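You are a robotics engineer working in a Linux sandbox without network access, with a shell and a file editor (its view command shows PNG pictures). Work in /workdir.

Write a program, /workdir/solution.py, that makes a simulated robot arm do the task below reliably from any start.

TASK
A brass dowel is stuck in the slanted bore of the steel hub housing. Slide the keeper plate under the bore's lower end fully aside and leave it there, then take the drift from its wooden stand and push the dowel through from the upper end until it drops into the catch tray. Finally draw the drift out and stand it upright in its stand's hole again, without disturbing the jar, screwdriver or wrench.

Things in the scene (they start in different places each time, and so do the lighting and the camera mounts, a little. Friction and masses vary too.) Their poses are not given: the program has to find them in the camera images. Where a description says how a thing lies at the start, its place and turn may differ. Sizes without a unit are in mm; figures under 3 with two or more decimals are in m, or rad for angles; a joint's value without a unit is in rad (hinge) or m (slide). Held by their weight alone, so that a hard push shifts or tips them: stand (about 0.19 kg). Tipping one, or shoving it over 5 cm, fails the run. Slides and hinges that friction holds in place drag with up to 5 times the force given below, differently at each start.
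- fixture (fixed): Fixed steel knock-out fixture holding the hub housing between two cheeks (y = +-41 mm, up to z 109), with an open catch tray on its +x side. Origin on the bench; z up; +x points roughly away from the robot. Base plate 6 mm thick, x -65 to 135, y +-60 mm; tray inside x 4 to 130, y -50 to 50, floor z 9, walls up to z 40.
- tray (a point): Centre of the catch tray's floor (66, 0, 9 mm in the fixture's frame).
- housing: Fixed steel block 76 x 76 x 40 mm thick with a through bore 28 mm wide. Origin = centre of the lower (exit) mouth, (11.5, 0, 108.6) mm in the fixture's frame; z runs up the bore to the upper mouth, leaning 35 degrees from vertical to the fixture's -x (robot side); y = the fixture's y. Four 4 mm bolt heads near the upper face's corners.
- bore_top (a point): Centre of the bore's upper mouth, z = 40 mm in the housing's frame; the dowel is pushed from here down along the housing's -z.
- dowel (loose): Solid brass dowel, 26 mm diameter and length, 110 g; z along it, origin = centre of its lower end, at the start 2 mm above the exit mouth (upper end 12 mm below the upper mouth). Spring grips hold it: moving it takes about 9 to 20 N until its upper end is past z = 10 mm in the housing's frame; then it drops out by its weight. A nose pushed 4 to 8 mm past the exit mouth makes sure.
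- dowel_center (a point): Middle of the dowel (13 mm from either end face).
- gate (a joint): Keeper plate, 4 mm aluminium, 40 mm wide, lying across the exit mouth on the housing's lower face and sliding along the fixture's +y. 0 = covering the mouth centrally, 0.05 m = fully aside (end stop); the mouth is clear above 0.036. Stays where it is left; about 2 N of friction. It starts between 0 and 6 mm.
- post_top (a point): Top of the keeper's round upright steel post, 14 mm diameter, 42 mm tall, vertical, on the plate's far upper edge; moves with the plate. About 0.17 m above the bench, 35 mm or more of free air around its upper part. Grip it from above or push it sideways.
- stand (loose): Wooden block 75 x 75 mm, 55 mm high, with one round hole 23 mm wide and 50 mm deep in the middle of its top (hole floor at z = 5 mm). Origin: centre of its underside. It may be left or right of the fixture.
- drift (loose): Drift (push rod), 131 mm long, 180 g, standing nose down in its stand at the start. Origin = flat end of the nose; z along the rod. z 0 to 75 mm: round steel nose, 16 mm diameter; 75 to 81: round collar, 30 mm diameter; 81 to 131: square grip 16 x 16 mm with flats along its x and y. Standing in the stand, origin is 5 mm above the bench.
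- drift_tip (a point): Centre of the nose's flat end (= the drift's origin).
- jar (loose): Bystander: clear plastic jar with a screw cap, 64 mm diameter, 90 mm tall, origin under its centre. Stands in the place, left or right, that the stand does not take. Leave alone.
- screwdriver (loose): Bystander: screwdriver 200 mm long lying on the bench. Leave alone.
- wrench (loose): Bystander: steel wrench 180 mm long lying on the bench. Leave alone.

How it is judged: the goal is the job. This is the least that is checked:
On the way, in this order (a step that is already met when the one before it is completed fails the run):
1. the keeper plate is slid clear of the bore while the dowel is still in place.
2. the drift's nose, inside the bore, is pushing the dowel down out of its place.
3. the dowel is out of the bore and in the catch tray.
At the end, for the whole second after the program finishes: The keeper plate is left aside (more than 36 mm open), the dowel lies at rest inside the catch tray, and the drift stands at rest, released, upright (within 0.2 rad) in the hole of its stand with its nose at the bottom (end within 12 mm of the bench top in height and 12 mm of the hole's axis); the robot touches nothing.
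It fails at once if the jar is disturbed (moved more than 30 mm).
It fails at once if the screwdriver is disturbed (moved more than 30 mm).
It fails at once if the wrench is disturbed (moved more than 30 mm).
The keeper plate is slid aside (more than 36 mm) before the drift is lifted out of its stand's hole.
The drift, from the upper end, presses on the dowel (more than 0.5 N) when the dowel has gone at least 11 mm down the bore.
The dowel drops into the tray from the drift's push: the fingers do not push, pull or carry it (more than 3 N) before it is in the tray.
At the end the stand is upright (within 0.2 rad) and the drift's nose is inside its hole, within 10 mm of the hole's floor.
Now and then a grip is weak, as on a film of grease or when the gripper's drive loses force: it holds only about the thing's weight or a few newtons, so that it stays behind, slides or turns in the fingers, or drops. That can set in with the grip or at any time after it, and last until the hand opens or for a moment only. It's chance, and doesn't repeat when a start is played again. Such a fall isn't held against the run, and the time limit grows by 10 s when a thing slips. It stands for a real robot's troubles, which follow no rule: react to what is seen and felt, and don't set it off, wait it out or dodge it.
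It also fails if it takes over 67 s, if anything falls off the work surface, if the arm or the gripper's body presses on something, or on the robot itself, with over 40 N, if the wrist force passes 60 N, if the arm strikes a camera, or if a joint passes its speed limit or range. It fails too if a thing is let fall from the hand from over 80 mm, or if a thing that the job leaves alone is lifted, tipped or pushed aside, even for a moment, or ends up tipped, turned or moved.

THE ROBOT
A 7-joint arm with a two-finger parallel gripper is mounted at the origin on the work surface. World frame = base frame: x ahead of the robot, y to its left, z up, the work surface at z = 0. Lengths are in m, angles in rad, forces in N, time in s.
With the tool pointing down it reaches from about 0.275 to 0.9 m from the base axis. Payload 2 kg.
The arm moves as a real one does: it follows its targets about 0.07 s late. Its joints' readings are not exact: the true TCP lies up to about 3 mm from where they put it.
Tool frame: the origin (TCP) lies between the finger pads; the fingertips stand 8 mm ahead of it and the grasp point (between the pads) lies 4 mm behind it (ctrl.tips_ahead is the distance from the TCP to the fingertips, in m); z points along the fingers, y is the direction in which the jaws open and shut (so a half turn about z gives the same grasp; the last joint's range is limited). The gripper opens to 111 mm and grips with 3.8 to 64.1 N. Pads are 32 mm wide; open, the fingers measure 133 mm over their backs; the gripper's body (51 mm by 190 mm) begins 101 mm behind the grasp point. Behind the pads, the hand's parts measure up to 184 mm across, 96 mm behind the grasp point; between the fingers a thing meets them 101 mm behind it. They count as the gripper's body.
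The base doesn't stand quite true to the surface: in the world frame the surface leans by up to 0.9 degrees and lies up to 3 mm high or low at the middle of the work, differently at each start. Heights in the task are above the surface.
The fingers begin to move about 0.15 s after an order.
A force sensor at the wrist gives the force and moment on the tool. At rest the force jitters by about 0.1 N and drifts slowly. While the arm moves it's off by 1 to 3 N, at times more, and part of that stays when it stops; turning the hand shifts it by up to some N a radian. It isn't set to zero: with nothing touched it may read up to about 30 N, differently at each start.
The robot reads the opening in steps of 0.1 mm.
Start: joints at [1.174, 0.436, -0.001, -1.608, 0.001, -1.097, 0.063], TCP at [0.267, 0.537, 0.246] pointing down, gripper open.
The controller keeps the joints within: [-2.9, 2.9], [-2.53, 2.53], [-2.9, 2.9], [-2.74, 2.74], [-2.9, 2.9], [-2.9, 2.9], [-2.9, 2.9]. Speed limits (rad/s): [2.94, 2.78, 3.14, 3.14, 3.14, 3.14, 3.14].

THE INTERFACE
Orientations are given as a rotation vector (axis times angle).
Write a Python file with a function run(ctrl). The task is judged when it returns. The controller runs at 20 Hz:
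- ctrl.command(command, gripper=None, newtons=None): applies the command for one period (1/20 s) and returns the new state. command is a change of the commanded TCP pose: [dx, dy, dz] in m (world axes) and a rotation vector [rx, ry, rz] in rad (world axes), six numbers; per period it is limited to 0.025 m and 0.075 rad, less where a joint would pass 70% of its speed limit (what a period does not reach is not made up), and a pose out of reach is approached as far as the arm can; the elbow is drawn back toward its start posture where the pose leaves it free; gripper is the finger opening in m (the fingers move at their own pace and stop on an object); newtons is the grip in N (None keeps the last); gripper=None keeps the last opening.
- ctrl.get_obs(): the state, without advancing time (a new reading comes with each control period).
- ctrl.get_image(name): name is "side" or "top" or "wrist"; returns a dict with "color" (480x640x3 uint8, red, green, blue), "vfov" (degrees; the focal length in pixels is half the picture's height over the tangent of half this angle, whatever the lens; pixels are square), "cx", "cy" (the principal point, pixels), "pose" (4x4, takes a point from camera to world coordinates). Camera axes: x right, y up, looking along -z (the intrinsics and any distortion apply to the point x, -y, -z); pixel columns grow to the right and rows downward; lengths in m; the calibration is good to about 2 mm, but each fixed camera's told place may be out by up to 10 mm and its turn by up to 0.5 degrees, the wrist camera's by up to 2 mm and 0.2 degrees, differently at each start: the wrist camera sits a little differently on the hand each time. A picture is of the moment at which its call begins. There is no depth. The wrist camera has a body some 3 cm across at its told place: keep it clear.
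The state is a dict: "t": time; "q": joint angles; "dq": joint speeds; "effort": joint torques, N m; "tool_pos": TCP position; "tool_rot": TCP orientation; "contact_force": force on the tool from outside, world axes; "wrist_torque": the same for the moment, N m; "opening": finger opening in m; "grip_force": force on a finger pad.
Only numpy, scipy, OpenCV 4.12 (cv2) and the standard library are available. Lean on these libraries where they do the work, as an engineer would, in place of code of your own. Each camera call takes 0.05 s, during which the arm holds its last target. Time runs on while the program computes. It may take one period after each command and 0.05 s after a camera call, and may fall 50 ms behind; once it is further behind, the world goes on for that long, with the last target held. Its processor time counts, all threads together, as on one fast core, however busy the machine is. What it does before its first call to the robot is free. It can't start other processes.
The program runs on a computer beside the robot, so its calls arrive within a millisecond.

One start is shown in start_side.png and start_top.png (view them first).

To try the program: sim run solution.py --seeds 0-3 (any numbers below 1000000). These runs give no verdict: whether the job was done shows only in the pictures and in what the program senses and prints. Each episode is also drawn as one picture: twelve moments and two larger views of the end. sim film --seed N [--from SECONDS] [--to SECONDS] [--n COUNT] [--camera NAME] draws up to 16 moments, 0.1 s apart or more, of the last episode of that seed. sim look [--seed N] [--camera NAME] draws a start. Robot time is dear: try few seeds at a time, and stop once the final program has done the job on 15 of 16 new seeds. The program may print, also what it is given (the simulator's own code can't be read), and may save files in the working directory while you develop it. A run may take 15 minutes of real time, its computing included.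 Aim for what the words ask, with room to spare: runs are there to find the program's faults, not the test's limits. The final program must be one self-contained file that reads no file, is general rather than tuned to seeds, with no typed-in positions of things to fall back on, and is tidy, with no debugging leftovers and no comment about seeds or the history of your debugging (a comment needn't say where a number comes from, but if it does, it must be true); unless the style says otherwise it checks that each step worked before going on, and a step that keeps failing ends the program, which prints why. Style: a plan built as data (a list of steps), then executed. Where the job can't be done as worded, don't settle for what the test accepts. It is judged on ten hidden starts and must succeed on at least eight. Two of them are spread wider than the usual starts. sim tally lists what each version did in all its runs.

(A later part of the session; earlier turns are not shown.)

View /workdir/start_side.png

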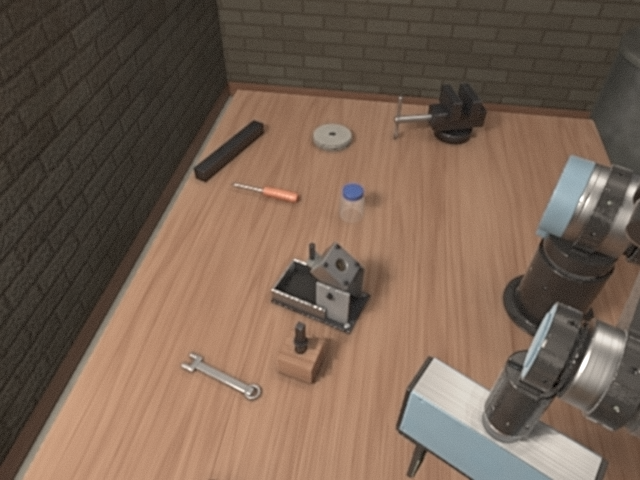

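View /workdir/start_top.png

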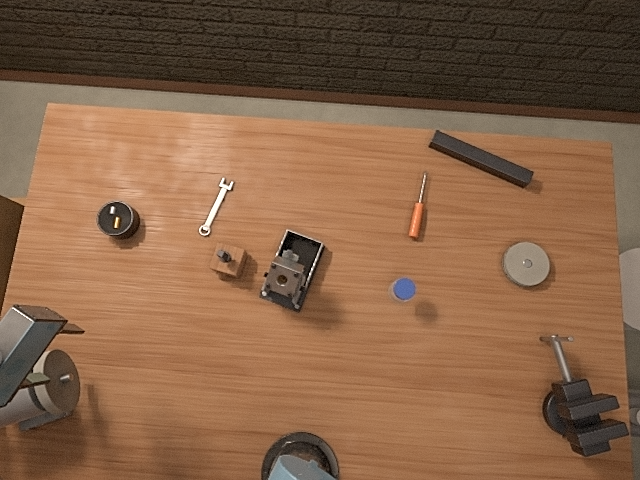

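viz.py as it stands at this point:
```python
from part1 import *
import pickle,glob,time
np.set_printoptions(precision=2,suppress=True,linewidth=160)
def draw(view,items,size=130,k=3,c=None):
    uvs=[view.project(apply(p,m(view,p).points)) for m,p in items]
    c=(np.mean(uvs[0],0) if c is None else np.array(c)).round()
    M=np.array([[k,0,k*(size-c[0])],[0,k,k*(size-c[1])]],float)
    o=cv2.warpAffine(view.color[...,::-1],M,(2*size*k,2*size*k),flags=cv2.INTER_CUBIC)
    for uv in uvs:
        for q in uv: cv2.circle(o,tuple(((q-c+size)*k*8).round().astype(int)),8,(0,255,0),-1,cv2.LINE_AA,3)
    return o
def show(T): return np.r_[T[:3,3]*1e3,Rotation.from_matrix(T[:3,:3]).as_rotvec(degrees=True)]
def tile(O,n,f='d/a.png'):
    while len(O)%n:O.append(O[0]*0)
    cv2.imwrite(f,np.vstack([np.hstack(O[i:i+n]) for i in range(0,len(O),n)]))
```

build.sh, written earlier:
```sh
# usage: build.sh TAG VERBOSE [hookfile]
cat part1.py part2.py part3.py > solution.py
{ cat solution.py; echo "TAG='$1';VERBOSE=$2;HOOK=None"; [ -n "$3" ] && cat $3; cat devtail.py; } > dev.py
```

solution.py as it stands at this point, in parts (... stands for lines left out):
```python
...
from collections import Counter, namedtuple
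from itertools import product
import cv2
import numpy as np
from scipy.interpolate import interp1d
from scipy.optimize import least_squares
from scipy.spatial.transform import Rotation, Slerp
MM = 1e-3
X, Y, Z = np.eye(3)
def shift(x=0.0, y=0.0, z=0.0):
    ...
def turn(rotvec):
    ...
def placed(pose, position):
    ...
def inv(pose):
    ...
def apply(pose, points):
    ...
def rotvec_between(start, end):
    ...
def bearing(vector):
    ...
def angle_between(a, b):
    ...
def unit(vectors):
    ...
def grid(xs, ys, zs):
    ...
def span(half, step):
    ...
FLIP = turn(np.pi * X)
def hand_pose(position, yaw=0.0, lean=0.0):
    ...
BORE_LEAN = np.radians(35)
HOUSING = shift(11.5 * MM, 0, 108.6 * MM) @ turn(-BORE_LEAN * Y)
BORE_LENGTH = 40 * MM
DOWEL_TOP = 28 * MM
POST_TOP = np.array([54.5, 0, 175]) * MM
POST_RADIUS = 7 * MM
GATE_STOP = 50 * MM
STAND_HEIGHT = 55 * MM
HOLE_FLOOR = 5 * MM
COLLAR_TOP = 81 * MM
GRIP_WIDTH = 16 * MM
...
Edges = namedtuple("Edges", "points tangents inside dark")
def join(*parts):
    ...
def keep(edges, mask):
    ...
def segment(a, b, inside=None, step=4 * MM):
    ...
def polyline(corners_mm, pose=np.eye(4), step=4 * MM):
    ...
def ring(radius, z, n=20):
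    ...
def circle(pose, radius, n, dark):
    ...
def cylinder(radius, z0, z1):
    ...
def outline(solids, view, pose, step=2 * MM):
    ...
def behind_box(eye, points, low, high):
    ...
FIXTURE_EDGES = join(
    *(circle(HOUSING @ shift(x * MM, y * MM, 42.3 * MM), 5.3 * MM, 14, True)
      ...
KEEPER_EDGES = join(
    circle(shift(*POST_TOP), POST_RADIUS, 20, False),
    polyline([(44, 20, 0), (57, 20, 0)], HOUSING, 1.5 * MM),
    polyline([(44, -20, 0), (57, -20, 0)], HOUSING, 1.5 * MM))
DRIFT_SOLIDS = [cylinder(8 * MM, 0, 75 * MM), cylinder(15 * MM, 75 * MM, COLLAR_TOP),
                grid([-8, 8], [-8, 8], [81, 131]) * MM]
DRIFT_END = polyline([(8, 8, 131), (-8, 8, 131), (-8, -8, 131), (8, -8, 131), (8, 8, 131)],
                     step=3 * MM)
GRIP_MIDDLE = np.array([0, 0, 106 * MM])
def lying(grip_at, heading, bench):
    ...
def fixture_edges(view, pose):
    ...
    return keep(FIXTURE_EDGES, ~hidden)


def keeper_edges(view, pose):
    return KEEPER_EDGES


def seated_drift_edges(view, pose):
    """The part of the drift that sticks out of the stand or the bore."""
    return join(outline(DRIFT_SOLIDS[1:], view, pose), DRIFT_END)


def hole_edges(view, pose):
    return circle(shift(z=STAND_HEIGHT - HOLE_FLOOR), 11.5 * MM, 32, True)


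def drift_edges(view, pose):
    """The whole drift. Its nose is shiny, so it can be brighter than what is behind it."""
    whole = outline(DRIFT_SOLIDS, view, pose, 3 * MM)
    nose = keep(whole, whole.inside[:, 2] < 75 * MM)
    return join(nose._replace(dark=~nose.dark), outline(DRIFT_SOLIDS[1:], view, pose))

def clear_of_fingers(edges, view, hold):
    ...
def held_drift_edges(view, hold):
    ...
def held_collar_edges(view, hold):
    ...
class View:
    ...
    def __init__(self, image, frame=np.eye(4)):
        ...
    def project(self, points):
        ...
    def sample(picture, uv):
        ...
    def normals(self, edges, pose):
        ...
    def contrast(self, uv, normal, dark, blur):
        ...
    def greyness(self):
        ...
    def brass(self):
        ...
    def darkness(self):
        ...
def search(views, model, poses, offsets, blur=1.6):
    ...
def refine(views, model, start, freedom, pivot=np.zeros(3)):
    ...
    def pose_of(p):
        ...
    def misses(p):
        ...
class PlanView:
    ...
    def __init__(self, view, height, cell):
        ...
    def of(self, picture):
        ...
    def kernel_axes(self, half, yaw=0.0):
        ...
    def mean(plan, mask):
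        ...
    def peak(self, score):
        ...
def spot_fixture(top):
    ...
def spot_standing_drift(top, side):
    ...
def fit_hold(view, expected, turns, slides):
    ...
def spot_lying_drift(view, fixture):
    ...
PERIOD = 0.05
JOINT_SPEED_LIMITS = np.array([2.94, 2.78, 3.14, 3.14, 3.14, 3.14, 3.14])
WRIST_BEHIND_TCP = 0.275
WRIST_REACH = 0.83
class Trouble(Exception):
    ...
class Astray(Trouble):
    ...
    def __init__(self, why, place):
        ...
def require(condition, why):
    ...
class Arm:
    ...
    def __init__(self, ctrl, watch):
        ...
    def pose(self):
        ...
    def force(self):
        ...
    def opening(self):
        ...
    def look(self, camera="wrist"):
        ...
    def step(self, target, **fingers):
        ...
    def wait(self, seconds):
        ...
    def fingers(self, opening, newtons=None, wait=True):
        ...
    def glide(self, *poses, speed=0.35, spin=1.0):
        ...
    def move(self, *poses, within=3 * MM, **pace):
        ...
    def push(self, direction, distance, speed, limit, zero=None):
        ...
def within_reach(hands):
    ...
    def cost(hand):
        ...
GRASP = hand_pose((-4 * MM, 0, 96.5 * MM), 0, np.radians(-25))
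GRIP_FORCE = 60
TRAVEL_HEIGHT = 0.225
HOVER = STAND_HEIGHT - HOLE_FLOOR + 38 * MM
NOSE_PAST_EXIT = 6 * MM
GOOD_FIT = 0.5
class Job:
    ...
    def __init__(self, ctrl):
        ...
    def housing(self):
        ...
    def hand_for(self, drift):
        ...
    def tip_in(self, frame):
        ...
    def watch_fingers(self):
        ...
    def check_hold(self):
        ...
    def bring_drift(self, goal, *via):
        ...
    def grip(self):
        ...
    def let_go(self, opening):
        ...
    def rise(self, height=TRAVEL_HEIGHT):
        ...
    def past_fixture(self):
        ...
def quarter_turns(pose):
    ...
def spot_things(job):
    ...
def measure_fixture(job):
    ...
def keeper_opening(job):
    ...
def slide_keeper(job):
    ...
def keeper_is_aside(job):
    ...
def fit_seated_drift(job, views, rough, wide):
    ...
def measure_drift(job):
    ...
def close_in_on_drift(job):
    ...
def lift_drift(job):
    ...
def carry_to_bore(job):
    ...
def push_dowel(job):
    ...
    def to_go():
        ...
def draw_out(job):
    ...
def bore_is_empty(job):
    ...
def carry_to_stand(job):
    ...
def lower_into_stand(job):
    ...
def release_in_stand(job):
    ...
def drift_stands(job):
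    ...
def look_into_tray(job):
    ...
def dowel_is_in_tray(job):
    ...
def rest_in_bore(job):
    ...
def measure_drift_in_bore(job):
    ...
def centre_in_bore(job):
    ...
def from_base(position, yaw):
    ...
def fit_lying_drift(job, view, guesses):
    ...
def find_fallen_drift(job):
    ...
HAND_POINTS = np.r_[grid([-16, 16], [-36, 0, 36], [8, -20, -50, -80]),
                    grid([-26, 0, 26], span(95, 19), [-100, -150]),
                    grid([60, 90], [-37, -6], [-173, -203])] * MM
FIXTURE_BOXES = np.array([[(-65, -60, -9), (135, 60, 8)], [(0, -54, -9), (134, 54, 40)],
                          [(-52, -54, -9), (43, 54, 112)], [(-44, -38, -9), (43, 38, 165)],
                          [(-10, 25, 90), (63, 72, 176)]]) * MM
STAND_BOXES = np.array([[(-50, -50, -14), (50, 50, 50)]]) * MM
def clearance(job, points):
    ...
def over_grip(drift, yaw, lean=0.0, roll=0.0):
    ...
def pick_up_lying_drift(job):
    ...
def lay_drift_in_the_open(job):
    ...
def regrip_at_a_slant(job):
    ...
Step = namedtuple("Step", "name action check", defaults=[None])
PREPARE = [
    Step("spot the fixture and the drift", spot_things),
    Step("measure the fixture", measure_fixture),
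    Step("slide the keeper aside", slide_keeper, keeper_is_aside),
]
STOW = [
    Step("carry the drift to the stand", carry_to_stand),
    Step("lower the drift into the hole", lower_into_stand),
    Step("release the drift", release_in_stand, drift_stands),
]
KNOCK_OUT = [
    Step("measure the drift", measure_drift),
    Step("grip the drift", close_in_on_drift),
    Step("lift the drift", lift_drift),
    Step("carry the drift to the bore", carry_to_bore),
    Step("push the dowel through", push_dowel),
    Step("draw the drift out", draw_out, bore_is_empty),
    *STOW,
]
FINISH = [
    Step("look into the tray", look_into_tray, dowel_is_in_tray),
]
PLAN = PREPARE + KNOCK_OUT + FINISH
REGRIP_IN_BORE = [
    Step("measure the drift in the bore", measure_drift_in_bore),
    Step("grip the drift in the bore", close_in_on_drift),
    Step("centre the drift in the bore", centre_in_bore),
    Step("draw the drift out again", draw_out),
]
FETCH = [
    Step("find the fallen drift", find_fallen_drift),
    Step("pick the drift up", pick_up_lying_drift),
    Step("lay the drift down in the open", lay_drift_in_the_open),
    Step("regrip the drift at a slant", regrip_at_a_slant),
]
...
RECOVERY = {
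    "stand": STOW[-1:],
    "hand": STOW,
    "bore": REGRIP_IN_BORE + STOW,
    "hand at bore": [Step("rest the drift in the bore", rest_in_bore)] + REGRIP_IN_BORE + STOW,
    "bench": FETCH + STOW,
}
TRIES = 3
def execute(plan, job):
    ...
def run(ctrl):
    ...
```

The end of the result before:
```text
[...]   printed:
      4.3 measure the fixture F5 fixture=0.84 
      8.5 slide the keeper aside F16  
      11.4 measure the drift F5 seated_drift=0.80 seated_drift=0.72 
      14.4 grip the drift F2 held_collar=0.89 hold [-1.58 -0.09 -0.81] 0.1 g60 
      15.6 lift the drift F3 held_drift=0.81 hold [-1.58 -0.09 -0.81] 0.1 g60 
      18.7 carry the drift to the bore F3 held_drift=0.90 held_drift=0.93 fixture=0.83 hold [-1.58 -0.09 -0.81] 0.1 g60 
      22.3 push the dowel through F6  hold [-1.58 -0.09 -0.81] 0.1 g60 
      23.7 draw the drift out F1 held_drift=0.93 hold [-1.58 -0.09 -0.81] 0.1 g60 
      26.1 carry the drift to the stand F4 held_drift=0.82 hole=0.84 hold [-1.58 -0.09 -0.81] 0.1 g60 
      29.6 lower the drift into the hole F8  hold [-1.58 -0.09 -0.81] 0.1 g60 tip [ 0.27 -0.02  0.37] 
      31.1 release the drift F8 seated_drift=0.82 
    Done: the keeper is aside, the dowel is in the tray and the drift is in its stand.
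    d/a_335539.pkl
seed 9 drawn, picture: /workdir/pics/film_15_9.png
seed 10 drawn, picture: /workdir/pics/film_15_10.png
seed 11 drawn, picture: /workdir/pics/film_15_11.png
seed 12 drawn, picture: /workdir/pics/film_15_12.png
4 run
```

```bash
cd /workdir; cat > mkhook.sh <<'E'
# step, delay, kind
cat > hook.py <<H
def HOOK(c,k):
    st=c.__dict__.setdefault('hs',dict(n=0))
    if st['n']==0 and c.marks and c.marks[-1][1]=='$1' and c.o['t']>c.marks[-1][0]+$2:
        st['n']=1;print('   INJECT $3',round(c.o['t'],2))
        return dict(gripper=0.024) if '$3'=='drop' else dict(gripper=0.0175) if '$3'=='blip' else dict(newtons=3.8)
    if st['n']>0 and '$3'!='weak':
        st['n']+=1
        if st['n']==(8 if '$3'=='drop' else 3):return dict(gripper=0,newtons=60)
    return k
H
E
sh mkhook.sh 'carry the drift to the bore' 0.35 drop; sh build.sh b 1 hook.py; sim run dev.py --seeds 9,11
```

```text
seed 9: ran (43.56 s, 7.36 s of it while the program computed)
  peaks (forces smoothed over 0.04 s; joint_speed as a share of its limit): {'wrist_N': 12.4, 'joint_speed': 0.4}
  printed:
      0.1 spot the fixture and the drift F0  [ 1.17  0.44 -0.   -1.61  0.   -1.1   0.06]
      3.9 measure the fixture F6 fixture=0.81 [ 0.03  0.49 -0.25 -1.63  0.14 -1.04 -0.46]
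      7.9 slide the keeper aside F14  [-0.02  0.41 -0.09 -1.73  0.04 -1.   -0.31]
      11.3 measure the drift F4 seated_drift=0.85 seated_drift=0.84 [ 0.38  0.62  0.07 -1.5  -0.02 -1.32  0.09]
      13.6 grip the drift F2 held_collar=0.72 hold [-0.42 -0.83 -0.56] 0.0 g60 [ 0.39  0.8   0.09 -1.43 -0.07 -1.38  0.02]
      14.8 lift the drift F3 held_drift=0.93 hold [-0.42 -0.83 -0.56] 0.0 g60 [ 0.39  0.71  0.09 -1.37 -0.06 -1.53  0.01]
       INJECT drop 15.19
      15.8 carry the drift to the bore F4  [ 0.24  0.41 -0.06 -1.66 -0.01 -1.3  -0.1 ]
    15.8 s, carry the drift to the bore: the drift fell out of the fingers
      24.2 find the fallen drift F5 drift=0.49 drift=0.44 drift=0.30 drift=0.29 [ 0.08  0.2  -0.18 -1.73  0.04 -1.21 -0.21]
    24.2 s, find the fallen drift: cannot find the drift lying on the bench
      33.0 find the fallen drift F4 drift=0.56 drift=0.41 drift=0.39 drift=0.29 [ 0.08  0.2  -0.17 -1.73  0.04 -1.21 -0.21]
    33.0 s, find the fallen drift: cannot find the drift lying on the bench
      41.8 find the fallen drift F3 drift=0.51 drift=0.41 drift=0.42 drift=0.30 [ 0.08  0.2  -0.17 -1.73  0.04 -1.21 -0.21]
    41.8 s, find the fallen drift: cannot find the drift lying on the bench
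    Giving up: 'find the fallen drift' failed 3 times.
    d/b_371964.pkl
seed 11: stopped at 67.00 s: out of time (67.0 s, 3.52 s of it while the program computed)
  peaks (forces smoothed over 0.04 s; joint_speed as a share of its limit): {'wrist_N': 17.95, 'joint_speed': 0.53}
  printed:
      0.1 spot the fixture and the drift F0  [ 1.17  0.44 -0.   -1.61  0.   -1.1   0.06]
      3.8 measure the fixture F5 fixture=0.74 [ 0.09  0.47 -0.27 -1.66  0.15 -1.03  0.05]
      8.0 slide the keeper aside F19  [ 0.04  0.42 -0.09 -1.73  0.04 -0.98  0.21]
      11.7 measure the drift F5 seated_drift=0.90 seated_drift=0.76 [-0.58  0.56 -0.08 -1.63  0.06 -1.25  0.02]
      14.4 grip the drift F2 held_collar=1.00 hold [-2.66 -1.35 -0.6 ] 0.1 g60 [-0.78  0.68  0.01 -1.66  0.22 -1.17  0.39]
      15.7 lift the drift F2 held_drift=0.97 hold [-2.66 -1.35 -0.6 ] 0.1 g60 [-0.8   0.56  0.05 -1.61  0.2  -1.33  0.44]
       INJECT drop 16.02
      16.6 carry the drift to the bore F3  [-0.65  0.38  0.13 -1.75  0.07 -1.26  0.24]
    16.6 s, carry the drift to the bore: the drift fell out of the fingers
      19.7 find the fallen drift F4 drift=0.58 drift=0.26 drift=0.29 drift=0.38 [-0.42  0.27  0.07 -1.88 -0.02 -0.98  0.1 ]
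    19.7 s, find the fallen drift: lost sight of the fallen drift
      22.8 find the fallen drift F3 drift=0.74 drift=0.25 drift=0.37 drift=0.23 [-0.37  0.28  0.   -1.87 -0.   -0.99  0.08]
      28.2 pick the drift up F4 held_collar=0.24 hold [87.61 -0.64 39.22] -58.7 g60 [-0.38  0.75 -0.05 -1.74  0.21 -0.77  2.25]
      33.7 lay the drift down in the open F18  hold [87.61 -0.64 39.22] -58.7 g60 [-0.72  0.53  0.02 -2.32  0.04 -0.3  -1.53]
      40.1 regrip the drift at a slant F22 held_collar=0.96 held_drift=0.71 hold [17.22 -1.62 -9.69] -14.6 g60 [-0.76  0.67  0.15 -1.24  0.03 -1.9   0.18]
      41.5 carry the drift to the stand F5 held_drift=0.95 held_drift=0.96 hole=0.62 hold [19.68 -1.62 -8.86] -16.0 g60 [-0.76  0.78  0.14 -1.32  0.02 -1.74  0.17]
      45.2 lower the drift into the hole F6  hold [19.68 -1.62 -8.86] -16.0 g60 tip [ 0.11  0.03 -0.85] [-0.75  0.85  0.13 -1.4   0.01 -1.57  0.16]
      46.6 release the drift F6 seated_drift=0.96 [-0.75  0.77  0.13 -1.36  0.02 -1.69  0.16]
      50.0 measure the drift F6 seated_drift=0.91 seated_drift=0.75 [-0.66  0.54  0.03 -1.65  0.   -1.24  0.07]
      52.6 grip the drift F2 held_collar=0.94 hold [-2.12 -1.21 -1.02] 0.1 g60 [-0.57  0.69  0.03 -1.67 -0.15 -1.18 -0.21]
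      53.8 lift the drift F3 held_drift=0.82 hold [-2.12 -1.21 -1.02] 0.1 g60 [-0.55  0.59  0.01 -1.61 -0.13 -1.34 -0.24]
      56.3 carry the drift to the bore F4 held_drift=0.94 held_drift=0.93 fixture=0.78 hold [-2.12 -1.21 -1.02] 0.1 g60 [-0.01  0.11 -0.01 -2.15 -0.07 -0.71  0.31]
      59.8 push the dowel through F5  hold [-2.12 -1.21 -1.02] 0.1 g60 [ 0.06  0.27 -0.11 -2.11 -0.02 -0.58  0.24]
      61.2 draw the drift out F2 held_drift=0.97 hold [-2.12 -1.21 -1.02] 0.1 g60 [ 0.14  0.08 -0.15 -2.12 -0.05 -0.75  0.3 ]
      63.5 carry the drift to the stand F3 held_drift=0.93 hole=0.59 hold [-2.12 -1.21 -1.02] 0.1 g60 [-0.58  0.62 -0.13 -1.56  0.12 -1.37  0.05]
      67.0 lower the drift into the hole F1  hold [-2.12 -1.21 -1.02] 0.1 g60 tip [-0.   -0.05  3.56] [-0.67  0.69  0.01 -1.63  0.05 -1.21  0.11]
seed 9 drawn, picture: /workdir/pics/film_17_9.png
seed 11 drawn, picture: /workdir/pics/film_17_11.png
2 run
```

```bash
cd /workdir; cat > t4.py <<'E'
from viz import *
import sys,part1
O=[]
for f in sys.argv[1:]:
  D=pickle.load(open(f,'rb'));FITS=D['marks'][-1][0];n=0
  for k,im in enumerate(D['ims']):
    if im['mark'].split()[:1] in (['find'],['pick'],['regrip'],['lay']) and n<8:
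        n+=1;v=View(im);o=im['color'][...,::-1].copy()
        fs=[x for x in FITS if x[0]==k and x[1]=='drift_edges']
        if fs:
            b=max(fs,key=lambda x:x[3])
            for q in v.project(apply(b[2],drift_edges(v,b[2]).points)):cv2.circle(o,tuple(q.round().astype(int)),0,(0,255,0),-1)
            cv2.putText(o,'%.2f'%b[3],(10,30),0,1,(0,255,0),2)
        O.append(o)
tile(O[:12],3)
E
ls d/b_*; python3 t4.py d/b_*
```

View /workdir/d/a.png

View /workdir/pics/film_17_11.png

```text
d/b_371964.pkl
```

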